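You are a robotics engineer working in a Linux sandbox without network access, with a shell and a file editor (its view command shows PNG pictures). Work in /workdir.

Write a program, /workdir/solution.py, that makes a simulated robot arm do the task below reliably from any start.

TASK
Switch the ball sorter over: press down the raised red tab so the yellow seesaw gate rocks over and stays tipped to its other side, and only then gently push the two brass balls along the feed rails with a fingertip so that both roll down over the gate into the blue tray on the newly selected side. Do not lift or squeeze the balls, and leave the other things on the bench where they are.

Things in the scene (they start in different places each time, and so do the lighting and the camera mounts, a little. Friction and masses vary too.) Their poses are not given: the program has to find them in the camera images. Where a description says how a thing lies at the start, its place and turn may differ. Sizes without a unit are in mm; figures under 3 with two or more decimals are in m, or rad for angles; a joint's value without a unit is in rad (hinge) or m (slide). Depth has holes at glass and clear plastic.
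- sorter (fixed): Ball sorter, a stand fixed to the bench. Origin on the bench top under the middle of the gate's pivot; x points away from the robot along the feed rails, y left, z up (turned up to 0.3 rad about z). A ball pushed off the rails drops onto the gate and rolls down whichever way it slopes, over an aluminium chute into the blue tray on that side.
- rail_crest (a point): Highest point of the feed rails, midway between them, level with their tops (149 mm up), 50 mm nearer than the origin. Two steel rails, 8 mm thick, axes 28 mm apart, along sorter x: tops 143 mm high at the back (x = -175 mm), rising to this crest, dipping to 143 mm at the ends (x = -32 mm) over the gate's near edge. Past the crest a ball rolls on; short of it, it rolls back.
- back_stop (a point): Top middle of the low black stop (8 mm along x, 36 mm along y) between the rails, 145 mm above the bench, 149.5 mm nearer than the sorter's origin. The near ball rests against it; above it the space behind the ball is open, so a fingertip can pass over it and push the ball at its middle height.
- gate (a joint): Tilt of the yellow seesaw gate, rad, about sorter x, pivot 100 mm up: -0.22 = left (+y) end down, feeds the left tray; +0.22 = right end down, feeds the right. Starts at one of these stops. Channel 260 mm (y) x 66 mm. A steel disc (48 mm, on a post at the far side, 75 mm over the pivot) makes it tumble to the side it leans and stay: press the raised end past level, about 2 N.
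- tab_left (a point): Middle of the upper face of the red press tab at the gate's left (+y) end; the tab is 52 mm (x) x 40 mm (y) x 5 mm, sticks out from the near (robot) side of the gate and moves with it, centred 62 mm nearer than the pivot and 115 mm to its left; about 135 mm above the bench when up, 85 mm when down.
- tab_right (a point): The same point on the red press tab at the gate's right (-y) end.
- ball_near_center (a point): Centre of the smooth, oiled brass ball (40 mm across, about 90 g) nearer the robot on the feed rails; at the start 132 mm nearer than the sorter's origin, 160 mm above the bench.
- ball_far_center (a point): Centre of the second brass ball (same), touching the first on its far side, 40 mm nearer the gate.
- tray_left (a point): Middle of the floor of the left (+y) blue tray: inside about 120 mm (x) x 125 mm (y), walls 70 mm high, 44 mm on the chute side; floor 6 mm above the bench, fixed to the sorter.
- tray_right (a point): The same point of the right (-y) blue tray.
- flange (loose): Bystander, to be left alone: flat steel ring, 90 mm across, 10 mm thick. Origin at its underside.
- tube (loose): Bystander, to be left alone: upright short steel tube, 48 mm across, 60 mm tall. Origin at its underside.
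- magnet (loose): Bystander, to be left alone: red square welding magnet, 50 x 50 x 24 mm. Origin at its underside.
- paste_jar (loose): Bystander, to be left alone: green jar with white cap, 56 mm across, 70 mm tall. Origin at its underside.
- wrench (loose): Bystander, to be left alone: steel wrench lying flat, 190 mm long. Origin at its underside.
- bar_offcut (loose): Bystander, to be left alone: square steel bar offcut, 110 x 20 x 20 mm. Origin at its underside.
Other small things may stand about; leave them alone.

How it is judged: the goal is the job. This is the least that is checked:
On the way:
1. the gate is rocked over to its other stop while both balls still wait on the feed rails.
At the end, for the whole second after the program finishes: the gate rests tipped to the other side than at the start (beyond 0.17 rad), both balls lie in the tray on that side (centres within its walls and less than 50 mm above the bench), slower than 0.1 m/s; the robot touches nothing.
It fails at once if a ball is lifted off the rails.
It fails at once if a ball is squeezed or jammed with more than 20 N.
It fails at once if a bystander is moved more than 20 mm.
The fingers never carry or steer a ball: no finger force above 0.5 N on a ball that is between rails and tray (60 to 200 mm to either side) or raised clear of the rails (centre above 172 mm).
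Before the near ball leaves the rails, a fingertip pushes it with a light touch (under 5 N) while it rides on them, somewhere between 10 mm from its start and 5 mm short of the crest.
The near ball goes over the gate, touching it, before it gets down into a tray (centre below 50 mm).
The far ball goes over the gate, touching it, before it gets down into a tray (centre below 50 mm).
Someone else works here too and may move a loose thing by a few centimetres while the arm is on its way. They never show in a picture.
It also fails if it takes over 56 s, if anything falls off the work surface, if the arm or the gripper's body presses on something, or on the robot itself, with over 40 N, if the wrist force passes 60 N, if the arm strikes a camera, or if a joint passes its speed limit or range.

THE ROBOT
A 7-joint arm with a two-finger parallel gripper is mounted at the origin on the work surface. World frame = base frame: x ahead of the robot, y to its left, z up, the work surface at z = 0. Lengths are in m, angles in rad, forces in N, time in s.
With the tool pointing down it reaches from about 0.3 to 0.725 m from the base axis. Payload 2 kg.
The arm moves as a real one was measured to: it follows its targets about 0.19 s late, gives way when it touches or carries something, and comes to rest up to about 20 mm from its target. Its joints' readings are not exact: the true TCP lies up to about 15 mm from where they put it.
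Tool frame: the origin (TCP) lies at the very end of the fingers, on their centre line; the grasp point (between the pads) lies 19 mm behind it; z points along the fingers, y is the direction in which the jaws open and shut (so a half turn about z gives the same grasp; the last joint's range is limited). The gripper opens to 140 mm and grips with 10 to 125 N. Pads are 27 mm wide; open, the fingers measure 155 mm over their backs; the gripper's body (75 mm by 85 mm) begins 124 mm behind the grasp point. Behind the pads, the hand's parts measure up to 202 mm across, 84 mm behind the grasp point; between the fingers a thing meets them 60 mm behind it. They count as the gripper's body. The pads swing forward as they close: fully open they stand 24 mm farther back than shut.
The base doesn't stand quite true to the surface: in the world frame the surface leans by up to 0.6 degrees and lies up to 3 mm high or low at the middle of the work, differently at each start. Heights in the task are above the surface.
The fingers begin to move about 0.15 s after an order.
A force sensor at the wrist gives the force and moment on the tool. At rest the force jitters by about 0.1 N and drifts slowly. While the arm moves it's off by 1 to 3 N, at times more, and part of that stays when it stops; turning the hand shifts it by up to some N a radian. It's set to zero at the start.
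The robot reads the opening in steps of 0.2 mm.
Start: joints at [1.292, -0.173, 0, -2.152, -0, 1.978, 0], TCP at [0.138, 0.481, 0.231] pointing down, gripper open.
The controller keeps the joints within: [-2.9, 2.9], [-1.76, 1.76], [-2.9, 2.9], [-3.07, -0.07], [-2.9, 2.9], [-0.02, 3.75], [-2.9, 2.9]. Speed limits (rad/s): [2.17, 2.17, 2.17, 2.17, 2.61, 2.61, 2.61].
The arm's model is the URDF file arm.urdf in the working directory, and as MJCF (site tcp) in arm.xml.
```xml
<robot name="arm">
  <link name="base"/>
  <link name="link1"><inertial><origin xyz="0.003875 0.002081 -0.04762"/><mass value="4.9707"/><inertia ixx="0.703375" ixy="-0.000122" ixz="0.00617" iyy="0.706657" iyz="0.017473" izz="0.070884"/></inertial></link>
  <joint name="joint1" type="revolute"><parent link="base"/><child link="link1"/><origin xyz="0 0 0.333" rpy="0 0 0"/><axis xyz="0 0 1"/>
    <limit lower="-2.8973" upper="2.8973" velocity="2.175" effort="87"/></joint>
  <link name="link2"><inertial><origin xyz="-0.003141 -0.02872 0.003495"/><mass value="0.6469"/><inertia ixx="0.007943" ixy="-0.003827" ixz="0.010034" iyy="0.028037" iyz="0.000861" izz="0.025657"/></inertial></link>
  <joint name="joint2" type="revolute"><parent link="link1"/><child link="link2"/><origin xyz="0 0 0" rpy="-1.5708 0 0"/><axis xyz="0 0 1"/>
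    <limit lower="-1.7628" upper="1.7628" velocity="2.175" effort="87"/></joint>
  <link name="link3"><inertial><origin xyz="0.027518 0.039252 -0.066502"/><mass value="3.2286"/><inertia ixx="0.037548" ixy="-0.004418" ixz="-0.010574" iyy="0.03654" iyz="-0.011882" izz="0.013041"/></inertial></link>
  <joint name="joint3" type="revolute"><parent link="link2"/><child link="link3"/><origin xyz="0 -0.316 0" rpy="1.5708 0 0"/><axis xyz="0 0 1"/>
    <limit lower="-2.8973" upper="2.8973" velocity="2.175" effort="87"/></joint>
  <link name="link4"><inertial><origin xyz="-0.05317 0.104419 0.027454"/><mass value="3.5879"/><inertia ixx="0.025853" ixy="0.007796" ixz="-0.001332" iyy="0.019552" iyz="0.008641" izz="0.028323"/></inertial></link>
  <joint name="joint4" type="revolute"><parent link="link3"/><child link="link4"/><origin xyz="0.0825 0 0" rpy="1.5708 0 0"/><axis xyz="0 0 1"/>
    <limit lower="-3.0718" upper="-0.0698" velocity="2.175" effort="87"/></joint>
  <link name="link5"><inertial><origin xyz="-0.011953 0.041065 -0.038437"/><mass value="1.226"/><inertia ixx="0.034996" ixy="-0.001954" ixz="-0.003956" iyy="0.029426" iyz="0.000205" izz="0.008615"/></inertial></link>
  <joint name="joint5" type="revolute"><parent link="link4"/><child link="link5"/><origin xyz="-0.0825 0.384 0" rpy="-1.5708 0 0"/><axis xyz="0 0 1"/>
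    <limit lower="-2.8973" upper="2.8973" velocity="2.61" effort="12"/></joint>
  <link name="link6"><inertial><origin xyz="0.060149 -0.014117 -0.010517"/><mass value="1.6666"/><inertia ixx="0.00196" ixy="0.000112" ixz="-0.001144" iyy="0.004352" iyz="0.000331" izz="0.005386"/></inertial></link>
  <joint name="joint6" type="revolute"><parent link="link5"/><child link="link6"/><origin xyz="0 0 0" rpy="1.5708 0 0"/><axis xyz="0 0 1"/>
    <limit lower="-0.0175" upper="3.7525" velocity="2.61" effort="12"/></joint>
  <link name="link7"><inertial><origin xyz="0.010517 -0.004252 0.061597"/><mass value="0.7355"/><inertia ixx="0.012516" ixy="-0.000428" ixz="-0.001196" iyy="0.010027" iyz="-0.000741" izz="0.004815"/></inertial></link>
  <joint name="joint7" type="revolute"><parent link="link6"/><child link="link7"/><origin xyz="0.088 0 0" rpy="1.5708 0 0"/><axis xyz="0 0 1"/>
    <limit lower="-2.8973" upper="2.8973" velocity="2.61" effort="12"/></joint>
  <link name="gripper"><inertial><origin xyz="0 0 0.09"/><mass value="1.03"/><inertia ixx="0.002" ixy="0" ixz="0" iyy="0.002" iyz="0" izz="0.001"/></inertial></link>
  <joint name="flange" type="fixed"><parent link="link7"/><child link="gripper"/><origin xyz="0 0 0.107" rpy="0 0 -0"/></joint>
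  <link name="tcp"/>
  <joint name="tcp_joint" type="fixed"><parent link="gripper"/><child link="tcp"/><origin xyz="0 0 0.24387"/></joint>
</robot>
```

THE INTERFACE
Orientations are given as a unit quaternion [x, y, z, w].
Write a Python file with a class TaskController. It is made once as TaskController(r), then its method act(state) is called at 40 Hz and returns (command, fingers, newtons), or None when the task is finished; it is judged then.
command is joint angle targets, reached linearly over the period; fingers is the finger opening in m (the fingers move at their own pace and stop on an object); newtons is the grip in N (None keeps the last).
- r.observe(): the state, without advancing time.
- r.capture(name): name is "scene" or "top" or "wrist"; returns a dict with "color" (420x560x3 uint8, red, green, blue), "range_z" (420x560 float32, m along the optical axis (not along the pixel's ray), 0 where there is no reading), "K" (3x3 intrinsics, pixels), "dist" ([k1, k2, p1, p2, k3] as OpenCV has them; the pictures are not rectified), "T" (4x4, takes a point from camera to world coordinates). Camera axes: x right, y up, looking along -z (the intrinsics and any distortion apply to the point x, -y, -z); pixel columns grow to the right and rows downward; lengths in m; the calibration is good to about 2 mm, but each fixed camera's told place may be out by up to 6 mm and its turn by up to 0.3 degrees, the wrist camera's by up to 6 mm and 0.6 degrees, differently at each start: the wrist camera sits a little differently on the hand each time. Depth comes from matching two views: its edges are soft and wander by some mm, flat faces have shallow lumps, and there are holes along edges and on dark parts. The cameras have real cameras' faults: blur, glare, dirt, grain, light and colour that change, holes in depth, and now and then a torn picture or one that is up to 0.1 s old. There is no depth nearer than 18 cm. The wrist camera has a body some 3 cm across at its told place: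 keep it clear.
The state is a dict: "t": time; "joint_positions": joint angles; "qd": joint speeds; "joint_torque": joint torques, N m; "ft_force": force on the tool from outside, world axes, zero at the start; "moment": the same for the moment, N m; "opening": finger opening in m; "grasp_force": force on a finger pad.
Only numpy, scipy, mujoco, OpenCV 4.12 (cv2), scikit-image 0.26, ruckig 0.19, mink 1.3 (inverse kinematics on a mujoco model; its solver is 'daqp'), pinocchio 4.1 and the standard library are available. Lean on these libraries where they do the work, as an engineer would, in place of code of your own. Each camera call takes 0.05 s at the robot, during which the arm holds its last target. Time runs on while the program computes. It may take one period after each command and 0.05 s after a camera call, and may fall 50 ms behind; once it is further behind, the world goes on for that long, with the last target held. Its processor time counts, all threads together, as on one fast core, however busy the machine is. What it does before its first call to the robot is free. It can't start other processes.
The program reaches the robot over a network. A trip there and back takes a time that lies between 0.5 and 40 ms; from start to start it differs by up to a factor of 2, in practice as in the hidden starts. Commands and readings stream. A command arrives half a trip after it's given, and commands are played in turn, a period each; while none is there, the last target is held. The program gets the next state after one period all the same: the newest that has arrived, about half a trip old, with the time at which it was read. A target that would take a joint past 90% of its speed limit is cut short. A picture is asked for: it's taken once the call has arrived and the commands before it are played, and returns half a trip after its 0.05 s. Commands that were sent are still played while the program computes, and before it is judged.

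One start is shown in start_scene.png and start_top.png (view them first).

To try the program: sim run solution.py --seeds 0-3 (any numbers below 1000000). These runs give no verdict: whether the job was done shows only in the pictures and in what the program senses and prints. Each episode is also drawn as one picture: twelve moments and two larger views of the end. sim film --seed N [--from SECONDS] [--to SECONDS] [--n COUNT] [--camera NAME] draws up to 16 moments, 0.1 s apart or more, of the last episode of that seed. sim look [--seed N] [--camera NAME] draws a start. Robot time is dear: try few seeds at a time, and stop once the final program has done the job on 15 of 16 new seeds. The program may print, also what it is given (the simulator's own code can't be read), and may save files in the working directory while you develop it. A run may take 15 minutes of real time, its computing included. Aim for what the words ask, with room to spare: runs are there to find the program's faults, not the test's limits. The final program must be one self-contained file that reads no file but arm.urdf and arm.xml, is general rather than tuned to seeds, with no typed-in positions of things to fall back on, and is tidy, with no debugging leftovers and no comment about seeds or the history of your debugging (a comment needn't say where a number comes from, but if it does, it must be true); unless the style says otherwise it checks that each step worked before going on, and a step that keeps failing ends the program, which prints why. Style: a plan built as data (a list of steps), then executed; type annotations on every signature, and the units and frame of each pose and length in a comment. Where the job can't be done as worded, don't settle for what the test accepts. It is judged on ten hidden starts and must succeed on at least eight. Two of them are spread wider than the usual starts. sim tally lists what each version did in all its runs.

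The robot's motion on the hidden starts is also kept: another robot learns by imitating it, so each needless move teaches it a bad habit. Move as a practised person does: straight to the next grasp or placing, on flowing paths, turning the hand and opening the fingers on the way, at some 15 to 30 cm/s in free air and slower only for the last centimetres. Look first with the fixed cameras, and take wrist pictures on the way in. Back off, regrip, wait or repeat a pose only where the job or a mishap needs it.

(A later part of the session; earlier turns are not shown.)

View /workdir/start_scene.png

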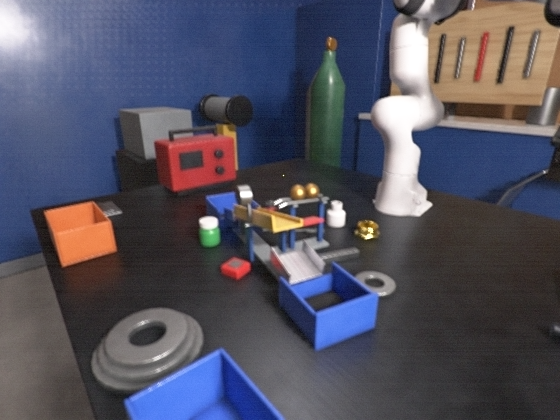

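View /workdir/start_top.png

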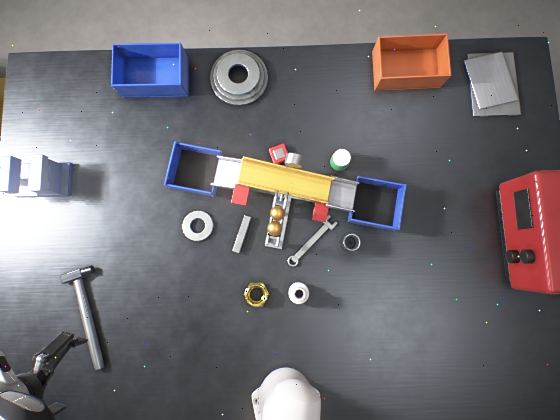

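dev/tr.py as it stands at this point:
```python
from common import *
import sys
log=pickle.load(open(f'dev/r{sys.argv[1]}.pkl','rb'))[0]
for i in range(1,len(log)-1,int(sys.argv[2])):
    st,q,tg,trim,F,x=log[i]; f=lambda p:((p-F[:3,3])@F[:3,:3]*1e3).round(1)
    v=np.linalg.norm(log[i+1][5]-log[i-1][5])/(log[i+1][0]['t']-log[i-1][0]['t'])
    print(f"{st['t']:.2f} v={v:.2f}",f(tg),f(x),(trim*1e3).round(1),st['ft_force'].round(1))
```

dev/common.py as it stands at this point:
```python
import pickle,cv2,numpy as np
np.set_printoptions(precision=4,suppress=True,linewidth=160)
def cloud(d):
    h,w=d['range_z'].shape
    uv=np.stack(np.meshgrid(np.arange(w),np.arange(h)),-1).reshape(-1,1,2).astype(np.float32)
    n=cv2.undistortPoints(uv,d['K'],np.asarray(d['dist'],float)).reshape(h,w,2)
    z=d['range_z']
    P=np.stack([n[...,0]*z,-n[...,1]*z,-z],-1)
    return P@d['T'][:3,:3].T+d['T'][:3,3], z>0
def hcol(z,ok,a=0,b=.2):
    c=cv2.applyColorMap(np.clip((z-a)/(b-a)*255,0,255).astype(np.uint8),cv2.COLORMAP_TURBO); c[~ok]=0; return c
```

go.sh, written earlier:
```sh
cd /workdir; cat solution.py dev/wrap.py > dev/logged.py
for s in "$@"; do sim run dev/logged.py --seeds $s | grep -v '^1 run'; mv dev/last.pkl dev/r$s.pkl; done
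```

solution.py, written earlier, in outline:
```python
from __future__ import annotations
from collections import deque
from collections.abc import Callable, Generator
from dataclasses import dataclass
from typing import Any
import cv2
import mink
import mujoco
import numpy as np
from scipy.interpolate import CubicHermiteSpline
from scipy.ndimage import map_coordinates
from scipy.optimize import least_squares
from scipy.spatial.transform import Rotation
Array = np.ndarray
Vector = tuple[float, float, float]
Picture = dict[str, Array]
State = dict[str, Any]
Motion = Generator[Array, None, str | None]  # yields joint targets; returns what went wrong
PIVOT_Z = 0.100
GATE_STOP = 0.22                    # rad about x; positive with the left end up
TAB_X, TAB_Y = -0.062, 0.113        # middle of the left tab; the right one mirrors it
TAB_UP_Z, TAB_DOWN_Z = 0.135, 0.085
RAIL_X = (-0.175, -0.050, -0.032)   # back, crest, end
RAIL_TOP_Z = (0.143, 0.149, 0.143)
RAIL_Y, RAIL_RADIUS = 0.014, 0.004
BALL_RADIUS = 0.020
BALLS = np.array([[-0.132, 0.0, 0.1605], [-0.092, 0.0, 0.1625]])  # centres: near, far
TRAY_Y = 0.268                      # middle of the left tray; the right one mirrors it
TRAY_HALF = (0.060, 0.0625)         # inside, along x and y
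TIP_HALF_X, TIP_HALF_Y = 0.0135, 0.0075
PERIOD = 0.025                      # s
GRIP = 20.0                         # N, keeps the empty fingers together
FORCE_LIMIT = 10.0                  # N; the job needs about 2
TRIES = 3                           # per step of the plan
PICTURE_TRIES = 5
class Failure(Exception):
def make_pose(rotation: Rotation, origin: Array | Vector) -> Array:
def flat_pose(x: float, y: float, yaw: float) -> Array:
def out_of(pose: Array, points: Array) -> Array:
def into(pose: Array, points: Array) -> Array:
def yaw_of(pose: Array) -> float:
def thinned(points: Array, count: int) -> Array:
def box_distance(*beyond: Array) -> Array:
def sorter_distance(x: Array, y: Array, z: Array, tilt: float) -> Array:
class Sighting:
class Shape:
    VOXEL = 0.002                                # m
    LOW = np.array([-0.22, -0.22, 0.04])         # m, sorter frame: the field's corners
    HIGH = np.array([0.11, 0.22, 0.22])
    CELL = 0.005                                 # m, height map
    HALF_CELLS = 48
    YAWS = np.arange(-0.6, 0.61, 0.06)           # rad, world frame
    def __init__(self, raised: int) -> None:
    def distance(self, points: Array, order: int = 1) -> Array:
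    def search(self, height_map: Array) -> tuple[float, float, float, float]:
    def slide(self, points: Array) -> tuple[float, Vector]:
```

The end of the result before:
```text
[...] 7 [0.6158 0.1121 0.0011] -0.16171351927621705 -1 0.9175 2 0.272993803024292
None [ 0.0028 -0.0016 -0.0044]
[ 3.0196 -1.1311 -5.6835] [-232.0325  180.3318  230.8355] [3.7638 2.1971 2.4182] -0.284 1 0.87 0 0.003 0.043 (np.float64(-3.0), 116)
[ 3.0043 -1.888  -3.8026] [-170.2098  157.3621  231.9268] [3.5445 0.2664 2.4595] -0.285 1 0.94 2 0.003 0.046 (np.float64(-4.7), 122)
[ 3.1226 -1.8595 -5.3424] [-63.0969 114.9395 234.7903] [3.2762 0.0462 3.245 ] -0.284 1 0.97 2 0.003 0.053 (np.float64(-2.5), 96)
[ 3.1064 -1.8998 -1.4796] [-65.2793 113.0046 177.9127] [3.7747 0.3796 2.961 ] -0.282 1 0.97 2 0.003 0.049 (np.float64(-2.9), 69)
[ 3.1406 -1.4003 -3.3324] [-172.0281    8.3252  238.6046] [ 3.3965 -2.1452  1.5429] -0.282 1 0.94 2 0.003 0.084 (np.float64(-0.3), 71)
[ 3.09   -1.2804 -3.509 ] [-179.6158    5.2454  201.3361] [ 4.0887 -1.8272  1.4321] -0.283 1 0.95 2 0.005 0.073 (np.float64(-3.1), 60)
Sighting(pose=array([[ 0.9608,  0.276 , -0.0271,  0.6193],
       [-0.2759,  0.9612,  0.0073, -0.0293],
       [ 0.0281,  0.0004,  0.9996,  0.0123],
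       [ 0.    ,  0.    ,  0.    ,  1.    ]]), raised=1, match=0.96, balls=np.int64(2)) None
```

```bash
cd /workdir; bash dev/go.sh 0 1; python dev/tr.py 0 4; python dev/tr.py 1 6
```

```text
seed 0: ran (14.07 s)
  peaks (forces smoothed over 0.04 s; joint_speed as a share of its limit): {'wrist_N': 4.61, 'joint_speed': 0.33}
  printed:
    look t=2.47 n=3 match=0.94 raised=1 balls=2 dyaw=0.015 shift [ 3.8 -0.   2.6] tip [ 3.  -1.7 -3.7]
    look t=5.85 n=4 match=0.95 raised=-1 balls=2 dyaw=0.020 shift [ 4.2 -2.   0.8] tip [ 3.1 -0.9 -5.4]
    look t=10.19 n=5 match=0.93 raised=-1 balls=0 dyaw=0.025 shift [ 3.6 -1.   2.3] tip [ 3.1 -0.9 -5.4]
    sorter [ 0.609 -0.031  0.003] -0.3 1
seed 0 drawn, picture: /workdir/pics/film_10_0.png
seed 1: ran (14.65 s)
  peaks (forces smoothed over 0.04 s; joint_speed as a share of its limit): {'wrist_N': 3.01, 'joint_speed': 0.4}
  printed:
    look t=3.02 n=3 match=0.95 raised=-1 balls=2 dyaw=0.001 shift [ 7.6 -9.9 11. ] tip [ 1.8  4.4 -2.8]
    look t=6.43 n=4 match=0.95 raised=1 balls=2 dyaw=-0.004 shift [ 7.4 -9.2  9.8] tip [ 1.6  4.3 -4.4]
    look t=10.75 n=5 match=0.94 raised=1 balls=0 dyaw=-0.004 shift [  8.2 -10.2  10.5] tip [ 1.6  4.3 -4.4]
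    sorter [ 0.586  0.04  -0.007] 0.28 -1
seed 1 drawn, picture: /workdir/pics/film_11_1.png
0.14 v=0.00 [-602.   349.1  220.4] [-602.5  349.4  220.3] [0. 0. 0.] [ 0.1  0.  -0. ]
0.24 v=0.01 [-598.2  347.5  220.6] [-602.5  349.3  220.2] [ 0. -0.  0.] [-0.   0.1  0.2]
0.34 v=0.02 [-590.8  344.2  221. ] [-602.4  348.4  219.3] [ 0.3 -0.   0.2] [-0.5  0.1 -0.2]
0.44 v=0.03 [-580.2  339.6  221.5] [-601.   347.2  218. ] [ 1.3 -0.4  0.8] [-0.7 -0.  -0.1]
0.54 v=0.07 [-566.6  333.6  222.2] [-596.3  346.1  216.7] [ 3.  -1.5  1.9] [-1.3  0.4 -0.9]
0.64 v=0.13 [-550.3  326.4  223. ] [-586.4  344.4  215.7] [ 4.9 -3.6  3.5] [-1.1  1.4 -0.2]
0.74 v=0.18 [-531.6  318.2  223.8] [-570.9  341.   215.8] [ 6.4 -6.4  5.4] [-1.8  0.4 -0.6]
0.84 v=0.23 [-510.8  309.1  224.7] [-551.1  335.7  217.5] [ 6.7 -9.5  7.2] [-0.6  0.2 -0.2]
0.94 v=0.25 [-488.2  299.2  225.7] [-528.5  328.1  220.3] [  5.9 -12.5   8.5] [-0.6 -0.2 -0.8]
1.04 v=0.27 [-464.   288.6  226.6] [-504.8  318.1  223.6] [  4.  -15.2   9.1] [0.2 1.  0.4]
1.14 v=0.28 [-438.7  277.4  227.5] [-480.8  305.4  226.6] [  1.7 -17.    9.1] [0.2 0.9 0.2]
1.24 v=0.28 [-412.4  265.9  228.3] [-457.   291.4  229. ] [ -0.4 -17.9   8.5] [-0.7  0.7  0. ]
1.34 v=0.28 [-385.4  254.1  229.1] [-432.9  277.1  230.5] [ -1.9 -17.8   7.7] [-0.6  0.5 -0.9]
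1.44 v=0.29 [-358.   242.1  229.8] [-408.4  262.9  231.2] [ -2.8 -17.    6.8] [ 0.  -0.8  0.1]
1.54 v=0.29 [-330.6  230.   230.3] [-383.3  249.   231.2] [ -3.  -15.8   6.1] [-0.6  0.8 -0.1]
1.64 v=0.29 [-303.4  218.1  230.7] [-358.1  234.7  231.3] [ -2.5 -14.    5.6] [0.7 0.4 1.2]
1.74 v=0.28 [-276.7  206.4  230.9] [-334.1  219.   231.1] [ -0.9 -11.6   5.2] [0.5 0.3 0.1]
1.84 v=0.28 [-250.8  195.   230.9] [-310.6  203.8  230.7] [ 2.1 -8.4  5.1] [-0.1 -0.3 -0.4]
1.94 v=0.27 [-226.   184.1  230.7] [-286.2  191.6  231.1] [ 6.  -5.   5.1] [ 0.7 -0.3 -0.3]
2.04 v=0.27 [-202.5  173.8  230.2] [-260.7  182.5  231.8] [10.  -2.   4.9] [ 0.6  0.1 -0.2]
2.14 v=0.27 [-180.7  164.2  229.4] [-234.5  175.4  231.9] [13.5  0.1  4.5] [-0.6  0.7  0.2]
2.24 v=0.26 [-160.8  155.5  228.3] [-208.5  169.3  231.2] [16.   1.3  4.1] [ 0.4 -0.5  0.4]
2.34 v=0.25 [-143.2  147.8  226.8] [-183.4  163.4  229.4] [17.2  1.7  3.9] [ 0.8  0.7 -0. ]
2.44 v=0.23 [-128.1  141.1  225. ] [-160.3  157.3  226.9] [17.1  1.5  4. ] [ 0.6  0.7 -0.6]
2.60 v=0.16 [-118.3  134.3  218.3] [-133.5  146.5  220.1] [15.7  1.   4.7] [ 1.  -1.3 -0.2]
2.70 v=0.11 [-105.7  129.   210.6] [-121.1  142.   217.7] [13.3  0.9  5.8] [ 0.4  0.3 -0.6]
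2.80 v=0.10 [-94.2 124.4 200.4] [-111.9  137.7  215.2] [11.1  0.5  6.4] [ 0.7  0.3 -0.2]
2.90 v=0.12 [-84.1 120.5 188.7] [-103.8  132.   211.1] [ 9.9 -0.2  6.1] [ 0.4 -0.1  0.8]
3.00 v=0.14 [-75.8 117.3 176.5] [-95.  126.1 203.8] [ 9.7 -0.8  4.9] [-0.3 -0.8  0.9]
3.10 v=0.16 [-69.4 115.  164.8] [-86.  120.7 193. ] [ 9.9 -1.   3.3] [0.6 0.5 0.9]
3.20 v=0.17 [-65.4 113.5 154.6] [-77.6 116.3 179.6] [10.3 -0.8  2.1] [-0.1 -0.6  0.1]
3.30 v=0.15 [-64. 113. 147.] [-70.5 113.3 165.4] [10.6 -0.3  1.6] [ 0.4 -0.6 -0.5]
3.40 v=0.12 [-64.  113.  140.7] [-65.4 111.9 152.3] [10.5  0.4  2.2] [-0.1 -0.6 -0.1]
3.50 v=0.08 [-64.  113.  134.1] [-62.6 112.1 142.3] [10.   1.1  3.6] [ 0.5  0.1 -1. ]
3.60 v=0.04 [-64.  113.  127.4] [-61.2 112.8 136.5] [9.3 1.5 5.2] [-0.2  0.6 -0.9]
3.70 v=0.03 [-64.  113.  120.7] [-60.4 113.3 133.3] [8.2 1.9 5.8] [-0.3  0.5 -0.2]
3.80 v=0.03 [-64.  113.  114.2] [-59.7 113.8 130.5] [7.  2.1 5.3] [ 0.1 -0.4  1.3]
3.90 v=0.05 [-64.  113.  108.3] [-59.4 114.4 126.3] [5.6 2.1 3.8] [ 0.3 -0.2  0.5]
4.00 v=0.07 [-64. 113. 103.] [-59.3 115.1 120.2] [4.  2.  2.1] [-0.1  0.7  0.8]
4.10 v=0.08 [-64.  113.   98.7] [-59.9 115.  112.4] [2.6 1.8 0.6] [0.6 0.  0.3]
4.20 v=0.08 [-64.  113.   95.4] [-61.3 114.2 104.2] [ 1.5  1.7 -0. ] [ 0.5 -0.2  0.3]
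4.30 v=0.07 [-64.  113.   93.5] [-63.2 113.2  96.9] [1.  1.6 0.4] [ 0.3 -0.1 -0.4]
4.40 v=0.04 [-64.1 113.   93.2] [-64.5 112.5  91.8] [1.1 1.7 1.4] [-0.4  0.2 -0.6]
4.50 v=0.00 [-65.6 112.8  98.6] [-64.4 112.6  91. ] [1.3 1.8 2.6] [0.  0.2 1.1]
4.60 v=0.00 [-69.1 112.1 109.5] [-64.4 112.6  91. ] [1.4 1.9 3.8] [-0.1 -0.1  1.1]
4.70 v=0.03 [-74.7 110.5 124.1] [-64.1 112.9  92.1] [1.  2.  6.1] [ 0.1 -0.2 -0.6]
4.80 v=0.09 [-82.3 107.5 140.3] [-62.8 114.1  97.6] [-0.7  2.  10. ] [ 0.4 -0.1 -1.6]
4.90 v=0.17 [-92.1 102.9 156.2] [-64.7 114.2 109.9] [-3.9  1.8 14.8] [ 1.  -0.3 -1.2]
5.00 v=0.24 [-104.   96.  170.] [-70.1 112.7 129.4] [-8.   1.4 19. ] [ 1.4 -0.3 -0.9]
5.10 v=0.27 [-117.    86.3  180.8] [-78.6 109.1 153.2] [-12.8   0.7  20.9] [ 0.   0.6 -0.9]
5.20 v=0.27 [-129.8   73.8  189.4] [-91.6 102.9 175.8] [-17.7  -0.4  19.9] [ 1.1 -0.7  0.1]
5.30 v=0.25 [-141.9   59.5  195.8] [-108.5   94.4  193.5] [-21.6  -2.1  16.5] [1.2 0.1 0.8]
5.40 v=0.24 [-152.9   44.7  200.1] [-126.9   82.7  204.5] [-24.1  -4.6  11.8] [-0.4  1.5  0.1]
5.50 v=0.24 [-162.4   30.3  202.5] [-143.9   66.7  209.3] [-24.8  -7.3   7.1] [-0.8  0.2  1. ]
5.60 v=0.24 [-169.9   17.5  203. ] [-158.4   47.6  209.3] [-24.   -9.2   3.4] [-0.4  0.7  1.1]
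5.70 v=0.22 [-175.     7.4  201.8] [-171.1   27.9  206.6] [-21.6  -9.8   1.3] [-0.3 -0.5  0.7]
5.80 v=0.18 [-177.4    0.9  199. ] [-181.3   10.5  202.9] [-17.8  -9.1   0.5] [-0.1 -0.6  0.3]
5.97 v=0.07 [-178.6   -0.1  196.2] [-192.3   -5.7  198.9] [-12.6  -7.4   0.7] [-0.  -0.9  0.7]
6.07 v=0.03 [-178.9   -1.6  190.1] [-193.3   -8.8  196.1] [-7.  -5.4  1.4] [ 0.3  0.1 -0.1]
6.17 v=0.03 [-179.2   -2.1  183.1] [-192.2   -8.6  193.8] [-2.  -3.8  1.9] [-0.3 -0.   0.5]
6.27 v=0.05 [-179.3   -1.9  175.9] [-189.5   -7.7  190.9] [ 2.1 -2.7  1.6] [-0.6 -0.2  0.4]
6.37 v=0.07 [-178.9   -1.4  169.2] [-185.9   -6.5  185.9] [ 5.  -1.9  0.7] [-0.2 -0.1  0.5]
6.47 v=0.09 [-177.8   -0.7  163.8] [-182.    -5.2  178.8] [ 6.6 -1.1 -0.3] [-0.4 -0.2  0.4]
6.57 v=0.09 [-175.8   -0.2  160.4] [-178.5   -4.1  170.6] [ 7.2 -0.3 -0.9] [-0.5 -0.5 -0.2]
6.67 v=0.07 [-172.6   -0.   159.5] [-175.6   -3.1  162.9] [ 7.1  0.5 -0.7] [ 0.9  0.1 -0.2]
6.77 v=0.05 [-169.    -0.   159.5] [-173.5   -2.3  156.9] [6.7 1.3 0.4] [ 0.1 -0.  -0.5]
6.87 v=0.02 [-165.2    0.   159.6] [-172.2   -1.8  153.4] [6.7 1.9 2.3] [ 0.2  0.3 -0.1]
6.97 v=0.02 [-161.3   -0.   159.6] [-171.1   -1.4  152.5] [7.3 2.2 4.5] [-0.4  0.1 -0.3]
7.07 v=0.05 [-157.3   -0.   159.7] [-168.3   -0.5  154.3] [8.3 2.1 6.4] [-0.4  0.1  0. ]
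7.17 v=0.06 [-153.1   -0.   159.8] [-163.6    1.2  157.3] [9.1 1.7 7.4] [0.  0.7 0.9]
7.27 v=0.06 [-148.8   -0.   159.9] [-158.3    3.   159.9] [9.4 0.9 7.6] [0.6 0.4 0.3]
7.37 v=0.05 [-144.4   -0.   160. ] [-153.3    4.7  161.4] [ 9.2 -0.3  7.3] [0.1 0.2 0.4]
7.47 v=0.05 [-139.9    0.   160.2] [-148.6    5.7  161.8] [ 8.7 -1.9  6.7] [-0.2  0.5  0.2]
7.57 v=0.05 [-135.4   -0.   160.3] [-144.     5.2  161.4] [ 8.2 -3.4  6.3] [0.1 0.7 0. ]
7.67 v=0.05 [-130.7   -0.   160.5] [-139.4    3.7  160.7] [ 7.7 -4.6  6. ] [-0.3  0.5 -0.2]
7.77 v=0.05 [-126.1   -0.   160.6] [-134.8    1.8  160.2] [ 7.4 -5.3  6. ] [-0.2  0.5  0.1]
7.87 v=0.05 [-121.3   -0.   160.8] [-130.     0.2  159.9] [ 7.2 -5.5  6.1] [0.1 0.2 0.5]
7.97 v=0.05 [-116.5    0.   160.9] [-125.2   -0.8  159.9] [ 7.  -5.3  6.3] [-0.3  0.   0.2]
8.07 v=0.05 [-111.7   -0.   161.1] [-120.2   -1.   160.2] [ 6.9 -4.9  6.5] [-0.3  0.5  0.2]
8.17 v=0.05 [-106.9    0.   161.2] [-115.2   -0.8  160.5] [ 6.6 -4.6  6.7] [-0.5  0.1  0.2]
8.27 v=0.05 [-102.1   -0.   161.4] [-110.1   -0.3  160.9] [ 6.3 -4.3  6.7] [0.  0.1 0.2]
8.37 v=0.05 [-97.2  -0.  161.5] [-105.     0.2  161.1] [ 5.8 -4.2  6.8] [-0.2 -0.5  0.1]
8.47 v=0.05 [-92.4   0.  161.6] [-100.     0.6  161.2] [ 5.2 -4.1  6.8] [-0.3 -0.   0.2]
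8.57 v=0.05 [-87.6  -0.  161.7] [-95.1   0.7 161.2] [ 4.5 -4.2  6.9] [ 0.3  0.1 -0.2]
8.67 v=0.04 [-82.9  -0.  161.8] [-90.6   0.6 161.3] [ 3.9 -4.2  7. ] [-0.1 -0.2 -0.2]
8.77 v=0.04 [-78.2   0.  161.9] [-86.4   0.4 161.4] [ 3.5 -4.2  7.1] [ 0.6  0.1 -0.1]
8.87 v=0.04 [-73.5  -0.  162. ] [-82.2   0.1 161.6] [ 3.2 -4.2  7.2] [-0.3  0.2 -0.2]
8.97 v=0.04 [-68.9  -0.  162. ] [-77.9  -0.1 161.9] [ 3.1 -4.2  7.2] [-0.4 -0.5  0.5]
9.07 v=0.05 [-64.4   0.  162.2] [-73.5  -0.2 162.1] [ 3.1 -4.1  7.2] [-0.4 -0.4  0.2]
9.17 v=0.04 [-60.7  -0.  167. ] [-68.9  -0.3 162.3] [ 3.2 -4.   7.2] [0.2 0.  0. ]
9.27 v=0.04 [-57.8   0.  176.2] [-64.6  -0.3 162.7] [ 3.2 -3.9  7.3] [ 0.4  0.  -0.1]
9.37 v=0.06 [-55.8   0.  187.4] [-60.9  -0.4 165.4] [ 3.3 -3.8  8.2] [ 0.4  0.2 -0.8]
9.47 v=0.10 [-54.4   0.  198.4] [-57.6  -0.3 172.2] [ 3.2 -3.7  9.8] [ 0.4 -0.4 -0.7]
9.57 v=0.12 [-53.7   0.  206.7] [-54.6   0.  182.9] [ 2.9 -3.6 11.5] [ 0.2 -0.2 -0.1]
9.67 v=0.12 [-53.5  -0.  210. ] [-51.5   0.6 194.9] [ 2.1 -3.5 12.7] [ 0.3 -0.6  1. ]
9.77 v=0.09 [-53.5  -0.  210. ] [-48.9   1.2 205.2] [ 0.7 -3.4 13. ] [0.1 0.2 0.9]
9.87 v=0.04 [-53.5  -0.  210. ] [-47.5   1.6 211.3] [-1.1 -3.3 12.3] [0.3 0.  0.9]
9.97 v=0.01 [-53.5  -0.  210. ] [-47.5   1.6 212.7] [-3.1 -3.2 11.2] [-0.4 -0.1  0.3]
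10.07 v=0.01 [-53.5  -0.  210. ] [-48.2   1.4 212.5] [-4.8 -3.1 10.3] [0.1 0.1 0. ]
10.17 v=0.00 [-53.5  -0.  210. ] [-48.6   1.3 212.4] [-6.4 -3.1  9.5] [0.  0.2 0.2]
10.39 v=0.01 [-52.6  -0.8 208.6] [-48.6   0.3 210. ] [-6.4 -3.1  9.5] [0.1 0.1 0. ]
10.49 v=0.00 [-52.6  -0.8 208.6] [-49.    0.2 209.6] [-6.4 -3.1  9.5] [0.2 0.  0.1]
10.66 v=0.00 [-52.6  -0.8 208.6] [-49.1   0.2 209.5] [-6.4 -3.1  9.5] [0.3 0.1 0.2]
10.76 v=0.00 [-52.6  -0.8 208.6] [-49.1   0.2 209.5] [-6.4 -3.1  9.5] [0.1 0.1 0.2]
10.86 v=0.00 [-52.6  -0.8 208.6] [-49.1   0.2 209.5] [-6.4 -3.1  9.5] [0.2 0.1 0.2]
11.03 v=0.00 [-52.6  -0.8 208.6] [-49.1   0.2 209.5] [-6.4 -3.1  9.5] [0.1 0.2 0.2]
11.12 v=0.00 [-52.6  -0.8 208.6] [-49.1   0.2 209.5] [-6.4 -3.1  9.5] [0.2 0.1 0.2]
11.28 v=0.00 [-52.6  -0.8 208.6] [-49.1   0.2 209.5] [-6.4 -3.1  9.5] [0.1 0.1 0.2]
11.38 v=0.00 [-52.6  -0.8 208.6] [-49.1   0.2 209.5] [-6.4 -3.1  9.5] [0.1 0.1 0.2]
11.48 v=0.00 [-52.6  -0.8 208.6] [-49.1   0.2 209.5] [-6.4 -3.1  9.5] [0.1 0.2 0.2]
11.64 v=0.00 [-52.6  -0.8 208.6] [-49.1   0.2 209.5] [-6.4 -3.1  9.5] [0.1 0.1 0.3]
11.74 v=0.00 [-52.6  -0.8 208.6] [-49.1   0.2 209.5] [-6.4 -3.1  9.5] [0.2 0.2 0.2]
11.90 v=0.00 [-52.6  -0.8 208.6] [-49.1   0.2 209.5] [-6.4 -3.1  9.5] [0.2 0.2 0.1]
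12.00 v=0.00 [-52.6  -0.8 208.6] [-49.1   0.2 209.5] [-6.4 -3.1  9.5] [0.2 0.2 0.2]
12.10 v=0.00 [-52.6  -0.8 208.6] [-49.1   0.2 209.5] [-6.4 -3.1  9.5] [0.1 0.1 0.1]
12.27 v=0.00 [-52.6  -0.8 208.6] [-49.1   0.2 209.5] [-6.4 -3.1  9.5] [0.1 0.1 0.2]
12.37 v=0.00 [-52.6  -0.8 208.6] [-49.1   0.2 209.5] [-6.4 -3.1  9.5] [0.2 0.2 0.2]
12.53 v=0.00 [-52.6  -0.8 208.6] [-49.1   0.2 209.5] [-6.4 -3.1  9.5] [0.2 0.2 0.2]
12.63 v=0.00 [-52.6  -0.8 208.6] [-49.1   0.2 209.5] [-6.4 -3.1  9.5] [0.1 0.2 0.3]
0.14 v=0.00 [-310.3  548.2  228.7] [-310.5  548.6  228.7] [ 0. -0.  0.] [-0.   0.  -0.1]
0.29 v=0.01 [-308.1  542.3  228.9] [-310.7  548.2  228.2] [ 0.1 -0.   0.1] [ 0.1  0.2 -0.1]
0.44 v=0.03 [-303.5  529.8  229.3] [-311.   546.2  226.1] [ 0.9 -0.4  0.8] [-0.4  0.4 -0.2]
0.59 v=0.07 [-296.7  511.6  229.8] [-307.8  540.8  223.6] [ 3.1 -2.5  2.8] [-0.6  1.  -0.4]
0.74 v=0.15 [-287.9  488.1  230.5] [-298.6  527.1  223.1] [ 5.  -6.5  5.6] [-0.6  1.5 -1.1]
0.89 v=0.20 [-277.5  460.   231.2] [-285.3  504.6  225.9] [  5.1 -11.4   8.1] [-0.1  0.7 -0.1]
1.04 v=0.23 [-265.5  428.   231.9] [-272.   475.4  230.4] [  2.9 -16.    9. ] [-0.   0.5  1.1]
1.19 v=0.25 [-252.4  392.8  232.7] [-261.7  440.3  234.1] [ -0.  -19.    8.5] [-0.   0.7 -0.4]
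1.34 v=0.26 [-238.3  354.9  233.3] [-252.6  402.5  235.9] [ -2.3 -19.8   7. ] [0.9 0.6 0.7]
1.49 v=0.27 [-223.5  315.1  233.9] [-242.4  363.5  235.9] [ -3.4 -19.    5.6] [0.2 1.  0.3]
1.64 v=0.28 [-208.2  274.   234.4] [-230.   323.8  234.9] [ -3.4 -17.3   4.8] [-0.4  2.2 -0.6]
1.79 v=0.29 [-192.6  232.2  234.6] [-216.   283.1  233.9] [ -2.7 -15.3   4.6] [-0.4  1.8  0.3]
1.94 v=0.29 [-177.1  190.5  234.6] [-201.6  241.7  233.8] [ -1.7 -13.3   4.9] [ 2.7  2.5 -0.4]
2.09 v=0.28 [-161.7  149.3  234.4] [-191.   199.5  233.8] [  0.6 -10.7   5.2] [ 1.7  1.2 -0.5]
2.24 v=0.27 [-146.9  109.5  233.9] [-181.   159.2  233.9] [ 5.6 -7.4  5.5] [ 2.   1.7 -0.8]
2.39 v=0.28 [-132.8   71.6  233. ] [-164.6  121.5  235. ] [11.4 -4.8  5.3] [1.4 1.7 0.7]
2.54 v=0.27 [-119.6   36.3  231.7] [-145.    85.2  234.8] [15.7 -3.7  4.6] [1.  1.8 0.2]
2.69 v=0.26 [-107.7    4.3  229.9] [-125.9   49.7  232.7] [17.7 -3.9  4.1] [1.5 1.1 0.6]
2.84 v=0.24 [-97.2 -23.8 227.7] [-109.8   15.8  229.4] [17.7 -4.4  4.2] [ 2.   1.2 -0.1]
2.99 v=0.20 [-88.4 -47.4 225. ] [-97.5 -14.8 226.3] [16.4 -4.8  5. ] [ 1.   1.2 -0.5]
3.21 v=0.11 [-85.1 -56.7 207.4] [-89.6 -37.5 211.5] [15.  -4.8  5.8] [ 2.4  0.8 -1.2]
3.36 v=0.11 [-77.8 -76.1 195.5] [-84.3 -51.7 209. ] [13.2 -4.4  6.3] [ 0.5  2.  -0. ]
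3.51 v=0.14 [-71.6 -92.7 180.7] [-78.9 -68.4 202.6] [12.5 -5.1  5.1] [0.7 2.  0.6]
3.66 v=0.16 [ -66.9 -105.2  165.5] [-73.7 -86.6 189.3] [12.4 -5.6  3.1] [ 1.2  1.6 -0.3]
3.81 v=0.16 [ -64.3 -112.1  152.2] [ -68.9 -102.4  171.2] [12.4 -5.2  1.9] [ 1.6  1.2 -0.1]
3.96 v=0.12 [ -64.  -113.   142.4] [ -65.1 -112.5  153.2] [12.  -4.   2.7] [ 1.2  1.2 -1.5]
4.11 v=0.06 [ -64.  -113.   132.5] [ -62.7 -115.7  140.3] [11.1 -2.5  5. ] [0.8 1.7 3.8]
4.26 v=0.03 [ -64.  -113.   122.3] [ -61.3 -116.4  134.9] [ 9.6 -1.3  6.4] [0.8 0.8 0.8]
4.41 v=0.04 [ -64.  -113.   112.7] [ -60.4 -116.8  130.7] [ 7.7 -0.1  5.1] [1.1 1.7 1. ]
4.56 v=0.07 [ -64.  -113.   104.3] [ -59.9 -117.   122.4] [5.4 1.2 2.3] [2.  0.9 1.3]
4.71 v=0.09 [ -64.  -113.    97.7] [ -60.9 -115.6  110.1] [3.4 2.2 0.1] [ 2.1  0.9 -0.3]
4.86 v=0.07 [ -64.  -113.    93.8] [ -63.2 -113.2   98. ] [2.4 2.5 0.2] [ 1.7  1.9 -0.3]
5.01 v=0.03 [ -64.2 -113.    94. ] [ -65.1 -111.9   90.5] [2.7 2.2 2. ] [ 1.1  1.6 -0.5]
5.16 v=0.00 [ -68.  -112.4  106.4] [ -65.1 -111.8   89.9] [3.3 1.9 4.1] [0.7 1.7 1.2]
5.31 v=0.05 [ -76.4 -109.9  128. ] [ -64.3 -112.2   92. ] [3.1 1.4 8. ] [ 1.2  1.8 -1.2]
5.46 v=0.15 [ -89.4 -104.2  152.4] [ -64.  -112.2  105.9] [-0.3  0.9 14.9] [ 2.   1.4 -1.6]
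5.61 v=0.25 [-107.3  -93.9  172.9] [ -71.8 -108.3  135.1] [-6.1  0.3 21.1] [ 1.9  2.2 -1.3]
5.76 v=0.27 [-126.6  -77.1  187.5] [ -86.6 -101.6  171.3] [-13.2   0.1  21.7] [1.9 1.8 0.3]
5.91 v=0.24 [-144.8  -55.9  197. ] [-110.7  -89.4  197.9] [-19.7   1.4  16.2] [1.1 2.1 0.6]
6.06 v=0.23 [-160.2  -33.8  202.1] [-138.1  -70.6  209.2] [-22.8   4.6   8.8] [1.7 0.4 1.7]
6.21 v=0.23 [-171.4  -14.7  202.9] [-160.9  -44.5  209. ] [-22.1   7.7   3.2] [0.7 1.8 0.7]
6.36 v=0.20 [-177.1   -2.1  199.8] [-178.   -16.8  203.7] [-18.2   8.4   1.1] [ 0.6  2.5 -0.5]
6.58 v=0.07 [-177.7    1.5  194.2] [-191.6    7.8  197.4] [-11.1   6.2   1.3] [ 0.5  3.  -0.2]
6.72 v=0.03 [-178.4    2.7  184. ] [-192.    10.1  193.9] [-2.9  3.3  2.2] [1.2 1.2 0.2]
6.88 v=0.06 [-178.7    2.1  173.1] [-188.1    8.8  189.3] [3.4 1.4 1.7] [1.6 1.8 0.3]
7.03 v=0.09 [-177.6    0.9  164. ] [-182.4    6.9  179.8] [ 6.8 -0.2  0.1] [1.4 1.7 0.3]
7.17 v=0.09 [-174.3    0.   159.6] [-177.2    4.7  167.5] [ 7.8 -1.9 -0.7] [ 1.   2.2 -0.6]
7.33 v=0.06 [-169.     0.   159.5] [-173.6    2.2  157.4] [ 7.5 -3.2  0.3] [ 1.3  1.3 -0.3]
7.47 v=0.02 [-163.3    0.   159.6] [-171.7    0.9  152.4] [ 7.7 -3.7  3.2] [ 1.2  1.7 -0.4]
7.62 v=0.05 [-157.3   -0.   159.7] [-168.4   -0.3  153.8] [ 9.  -3.4  6.4] [ 0.8  1.8 -0.7]
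7.78 v=0.06 [-150.9   -0.   159.9] [-161.1   -2.7  158.2] [10.  -2.4  7.9] [1.3 1.6 0.5]
7.92 v=0.05 [-144.4   -0.   160. ] [-153.5   -5.2  161.2] [ 9.9 -0.4  7.7] [0.9 1.1 0.5]
8.07 v=0.05 [-137.7   -0.   160.3] [-146.5   -6.1  161.8] [9.3 2.2 7. ] [0.7 1.8 0.4]
8.22 v=0.05 [-130.7    0.   160.5] [-139.8   -4.   161. ] [8.6 4.4 6.4] [ 1.1  1.9 -0.2]
8.38 v=0.05 [-123.7   -0.   160.7] [-132.9   -1.1  160.3] [8.4 5.3 6.3] [1.  1.6 0.6]
8.53 v=0.05 [-116.5    0.   160.9] [-125.9    0.8  160.2] [8.4 5.3 6.5] [ 0.9  1.9 -0.2]
8.68 v=0.05 [-109.3   -0.   161.2] [-118.5    1.   160.5] [8.4 4.8 6.7] [ 0.9  1.6 -0.4]
8.82 v=0.05 [-102.1    0.   161.4] [-110.8    0.3  161. ] [8.2 4.5 6.8] [ 1.2  1.3 -0. ]
8.97 v=0.05 [-94.8  -0.  161.6] [-103.1   -0.4  161.2] [7.8 4.4 6.8] [ 0.9  1.6 -0.3]
9.12 v=0.05 [-87.6   0.  161.7] [-95.6  -0.8 161.3] [7.  4.5 6.9] [1.  1.7 0.3]
9.28 v=0.05 [-80.5   0.  161.9] [-88.2  -0.8 161.3] [6.2 4.6 7. ] [ 1.1  2.1 -0.1]
9.43 v=0.05 [-73.5   0.  162. ] [-81.   -0.6 161.4] [5.4 4.7 7.2] [ 1.1  1.9 -0.2]
9.57 v=0.05 [-66.6   0.  162. ] [-74.1  -0.4 161.6] [4.6 4.7 7.4] [1.5 2.3 0.4]
9.72 v=0.04 [-60.7   0.  167. ] [-67.6  -0.2 161.8] [3.9 4.6 7.5] [ 1.5  1.6 -0. ]
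9.88 v=0.04 [-56.7   0.  181.7] [-62.1   0.  163.4] [3.5 4.6 8.1] [ 1.3  1.7 -0.6]
10.03 v=0.10 [-54.4   0.  198.4] [-57.6   0.1 172.3] [ 3.3  4.4 10.3] [ 1.7  1.8 -0.9]
10.18 v=0.12 [-53.6  -0.  209.1] [-53.   -0.4 188.9] [ 2.7  4.3 12.7] [1.8 2.2 0.3]
10.32 v=0.09 [-53.5   0.  210. ] [-48.9  -1.2 204.9] [ 0.8  4.2 13.6] [2.1 1.2 1. ]
10.47 v=0.02 [-53.5   0.  210. ] [-47.6  -1.5 212.4] [-2.   4.1 12.5] [1.9 1.9 0.6]
10.62 v=0.01 [-53.5   0.  210. ] [-48.6  -1.3 212.6] [-4.5  4.  11. ] [ 1.8  1.9 -0.2]
10.90 v=0.00 [-54.    1.2 209.4] [-50.    0.1 211.4] [-5.9  4.  10.2] [1.8 1.9 0.1]
11.05 v=0.00 [-54.    1.2 209.4] [-50.5   0.3 210.8] [-5.9  4.  10.2] [ 1.6  2.  -0.1]
11.27 v=0.00 [-54.    1.2 209.4] [-50.6   0.3 210.7] [-5.9  4.  10.2] [ 1.7  1.9 -0.3]
11.42 v=0.00 [-54.    1.2 209.4] [-50.6   0.3 210.7] [-5.9  4.  10.2] [ 1.7  1.9 -0.2]
11.63 v=0.00 [-54.    1.2 209.4] [-50.6   0.3 210.7] [-5.9  4.  10.2] [ 1.7  1.9 -0.1]
11.85 v=0.00 [-54.    1.2 209.4] [-50.6   0.3 210.7] [-5.9  4.  10.2] [ 1.7  1.8 -0.2]
12.00 v=0.00 [-54.    1.2 209.4] [-50.6   0.3 210.7] [-5.9  4.  10.2] [ 1.8  1.7 -0.3]
12.22 v=0.00 [-54.    1.2 209.4] [-50.6   0.3 210.7] [-5.9  4.  10.2] [ 1.8  1.9 -0.2]
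12.37 v=0.00 [-54.    1.2 209.4] [-50.6   0.3 210.7] [-5.9  4.  10.2] [ 1.7  1.9 -0.2]
12.58 v=0.00 [-54.    1.2 209.4] [-50.6   0.3 210.7] [-5.9  4.  10.2] [ 1.7  1.9 -0.3]
12.80 v=0.00 [-54.    1.2 209.4] [-50.6   0.3 210.7] [-5.9  4.  10.2] [ 1.8  1.9 -0.1]
12.95 v=0.00 [-54.    1.2 209.4] [-50.6   0.3 210.7] [-5.9  4.  10.2] [ 1.7  1.9 -0. ]
13.17 v=0.00 [-54.    1.2 209.4] [-50.6   0.3 210.7] [-5.9  4.  10.2] [ 1.7  2.  -0.1]
```

View /workdir/pics/film_11_1.png

```bash
cd /workdir; sim film --seed 0 --from 6.4 --to 11.5 --n 16 --camera wrist; cat > dev/v5.py <<'E'
from common import *
import sys; sys.path.insert(0,'.'); import solution as S
rows=[]
for sd in sys.argv[1:]:
    log,pics,F,side,M=pickle.load(open(f'dev/r{sd}.pkl','rb')); a=[];b=[]
    for n,d,t in [p for p in pics[1:] if p[0]=='top'][:8]:
        w=S.window_about(d,S.into(d['T'],S.out_of(F,np.array([0,side*.268,.03]))),40); P,ok=cloud(d)
        a.append(cv2.resize(d['color'][w][...,::-1],(240,240),interpolation=0)); b.append(cv2.resize(hcol(S.into(F,P)[...,2],ok,0,.08)[w],(240,240),interpolation=0))
    while len(a)<8: a.append(a[0]*0); b.append(a[0]*0)
    rows+= [np.hstack(a),np.hstack(b)]
cv2.imwrite('dev/d.png',np.vstack(rows))
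E
python dev/v5.py 0 1
```

View /workdir/dev/d.png

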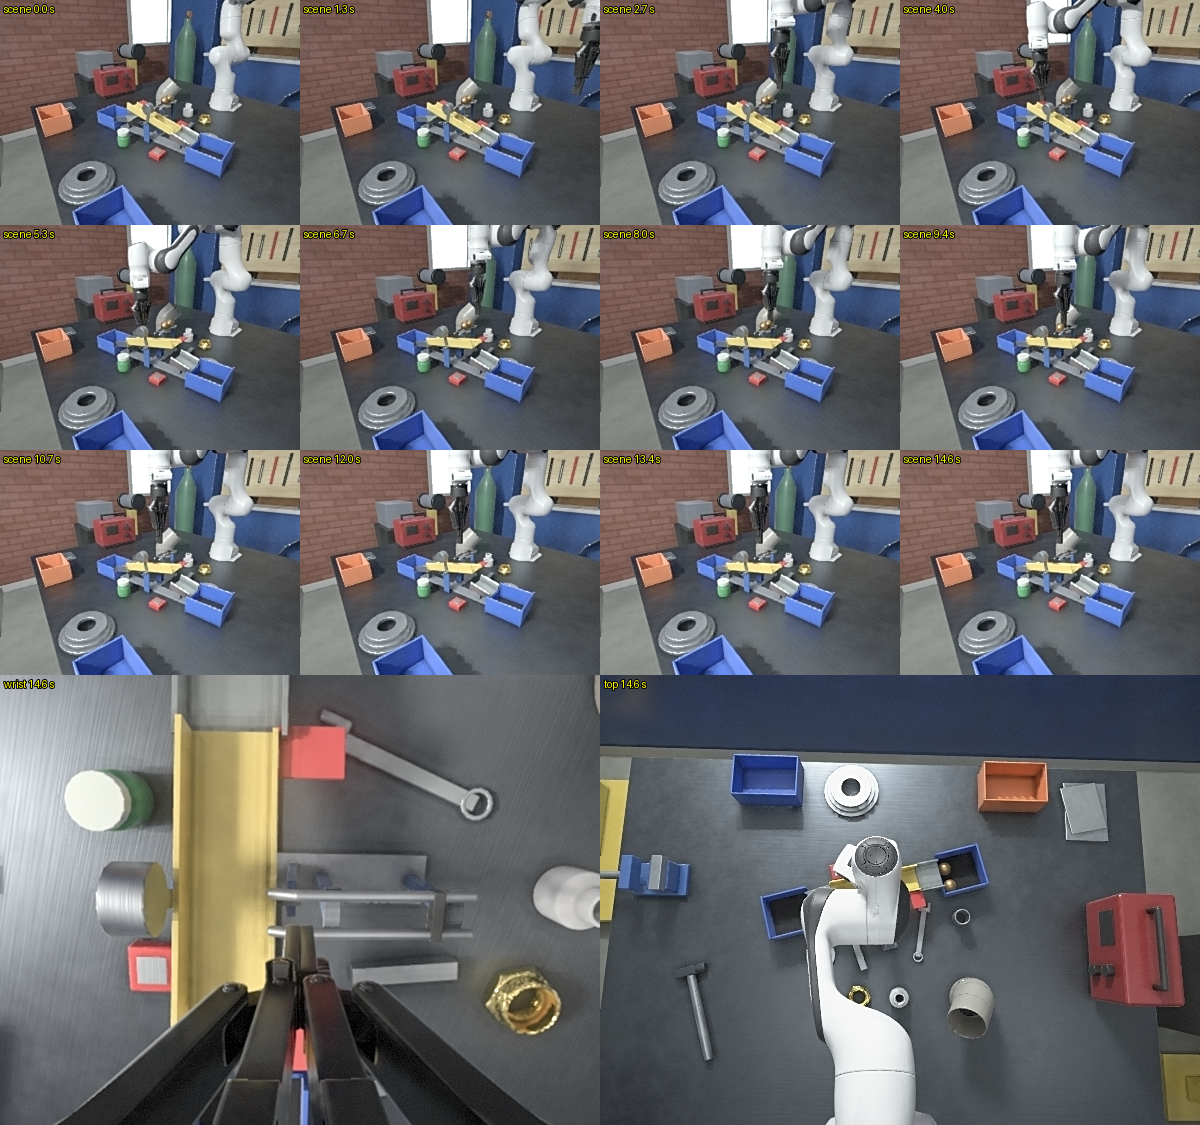

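```text
picture: /workdir/pics/part_0_0.png
```

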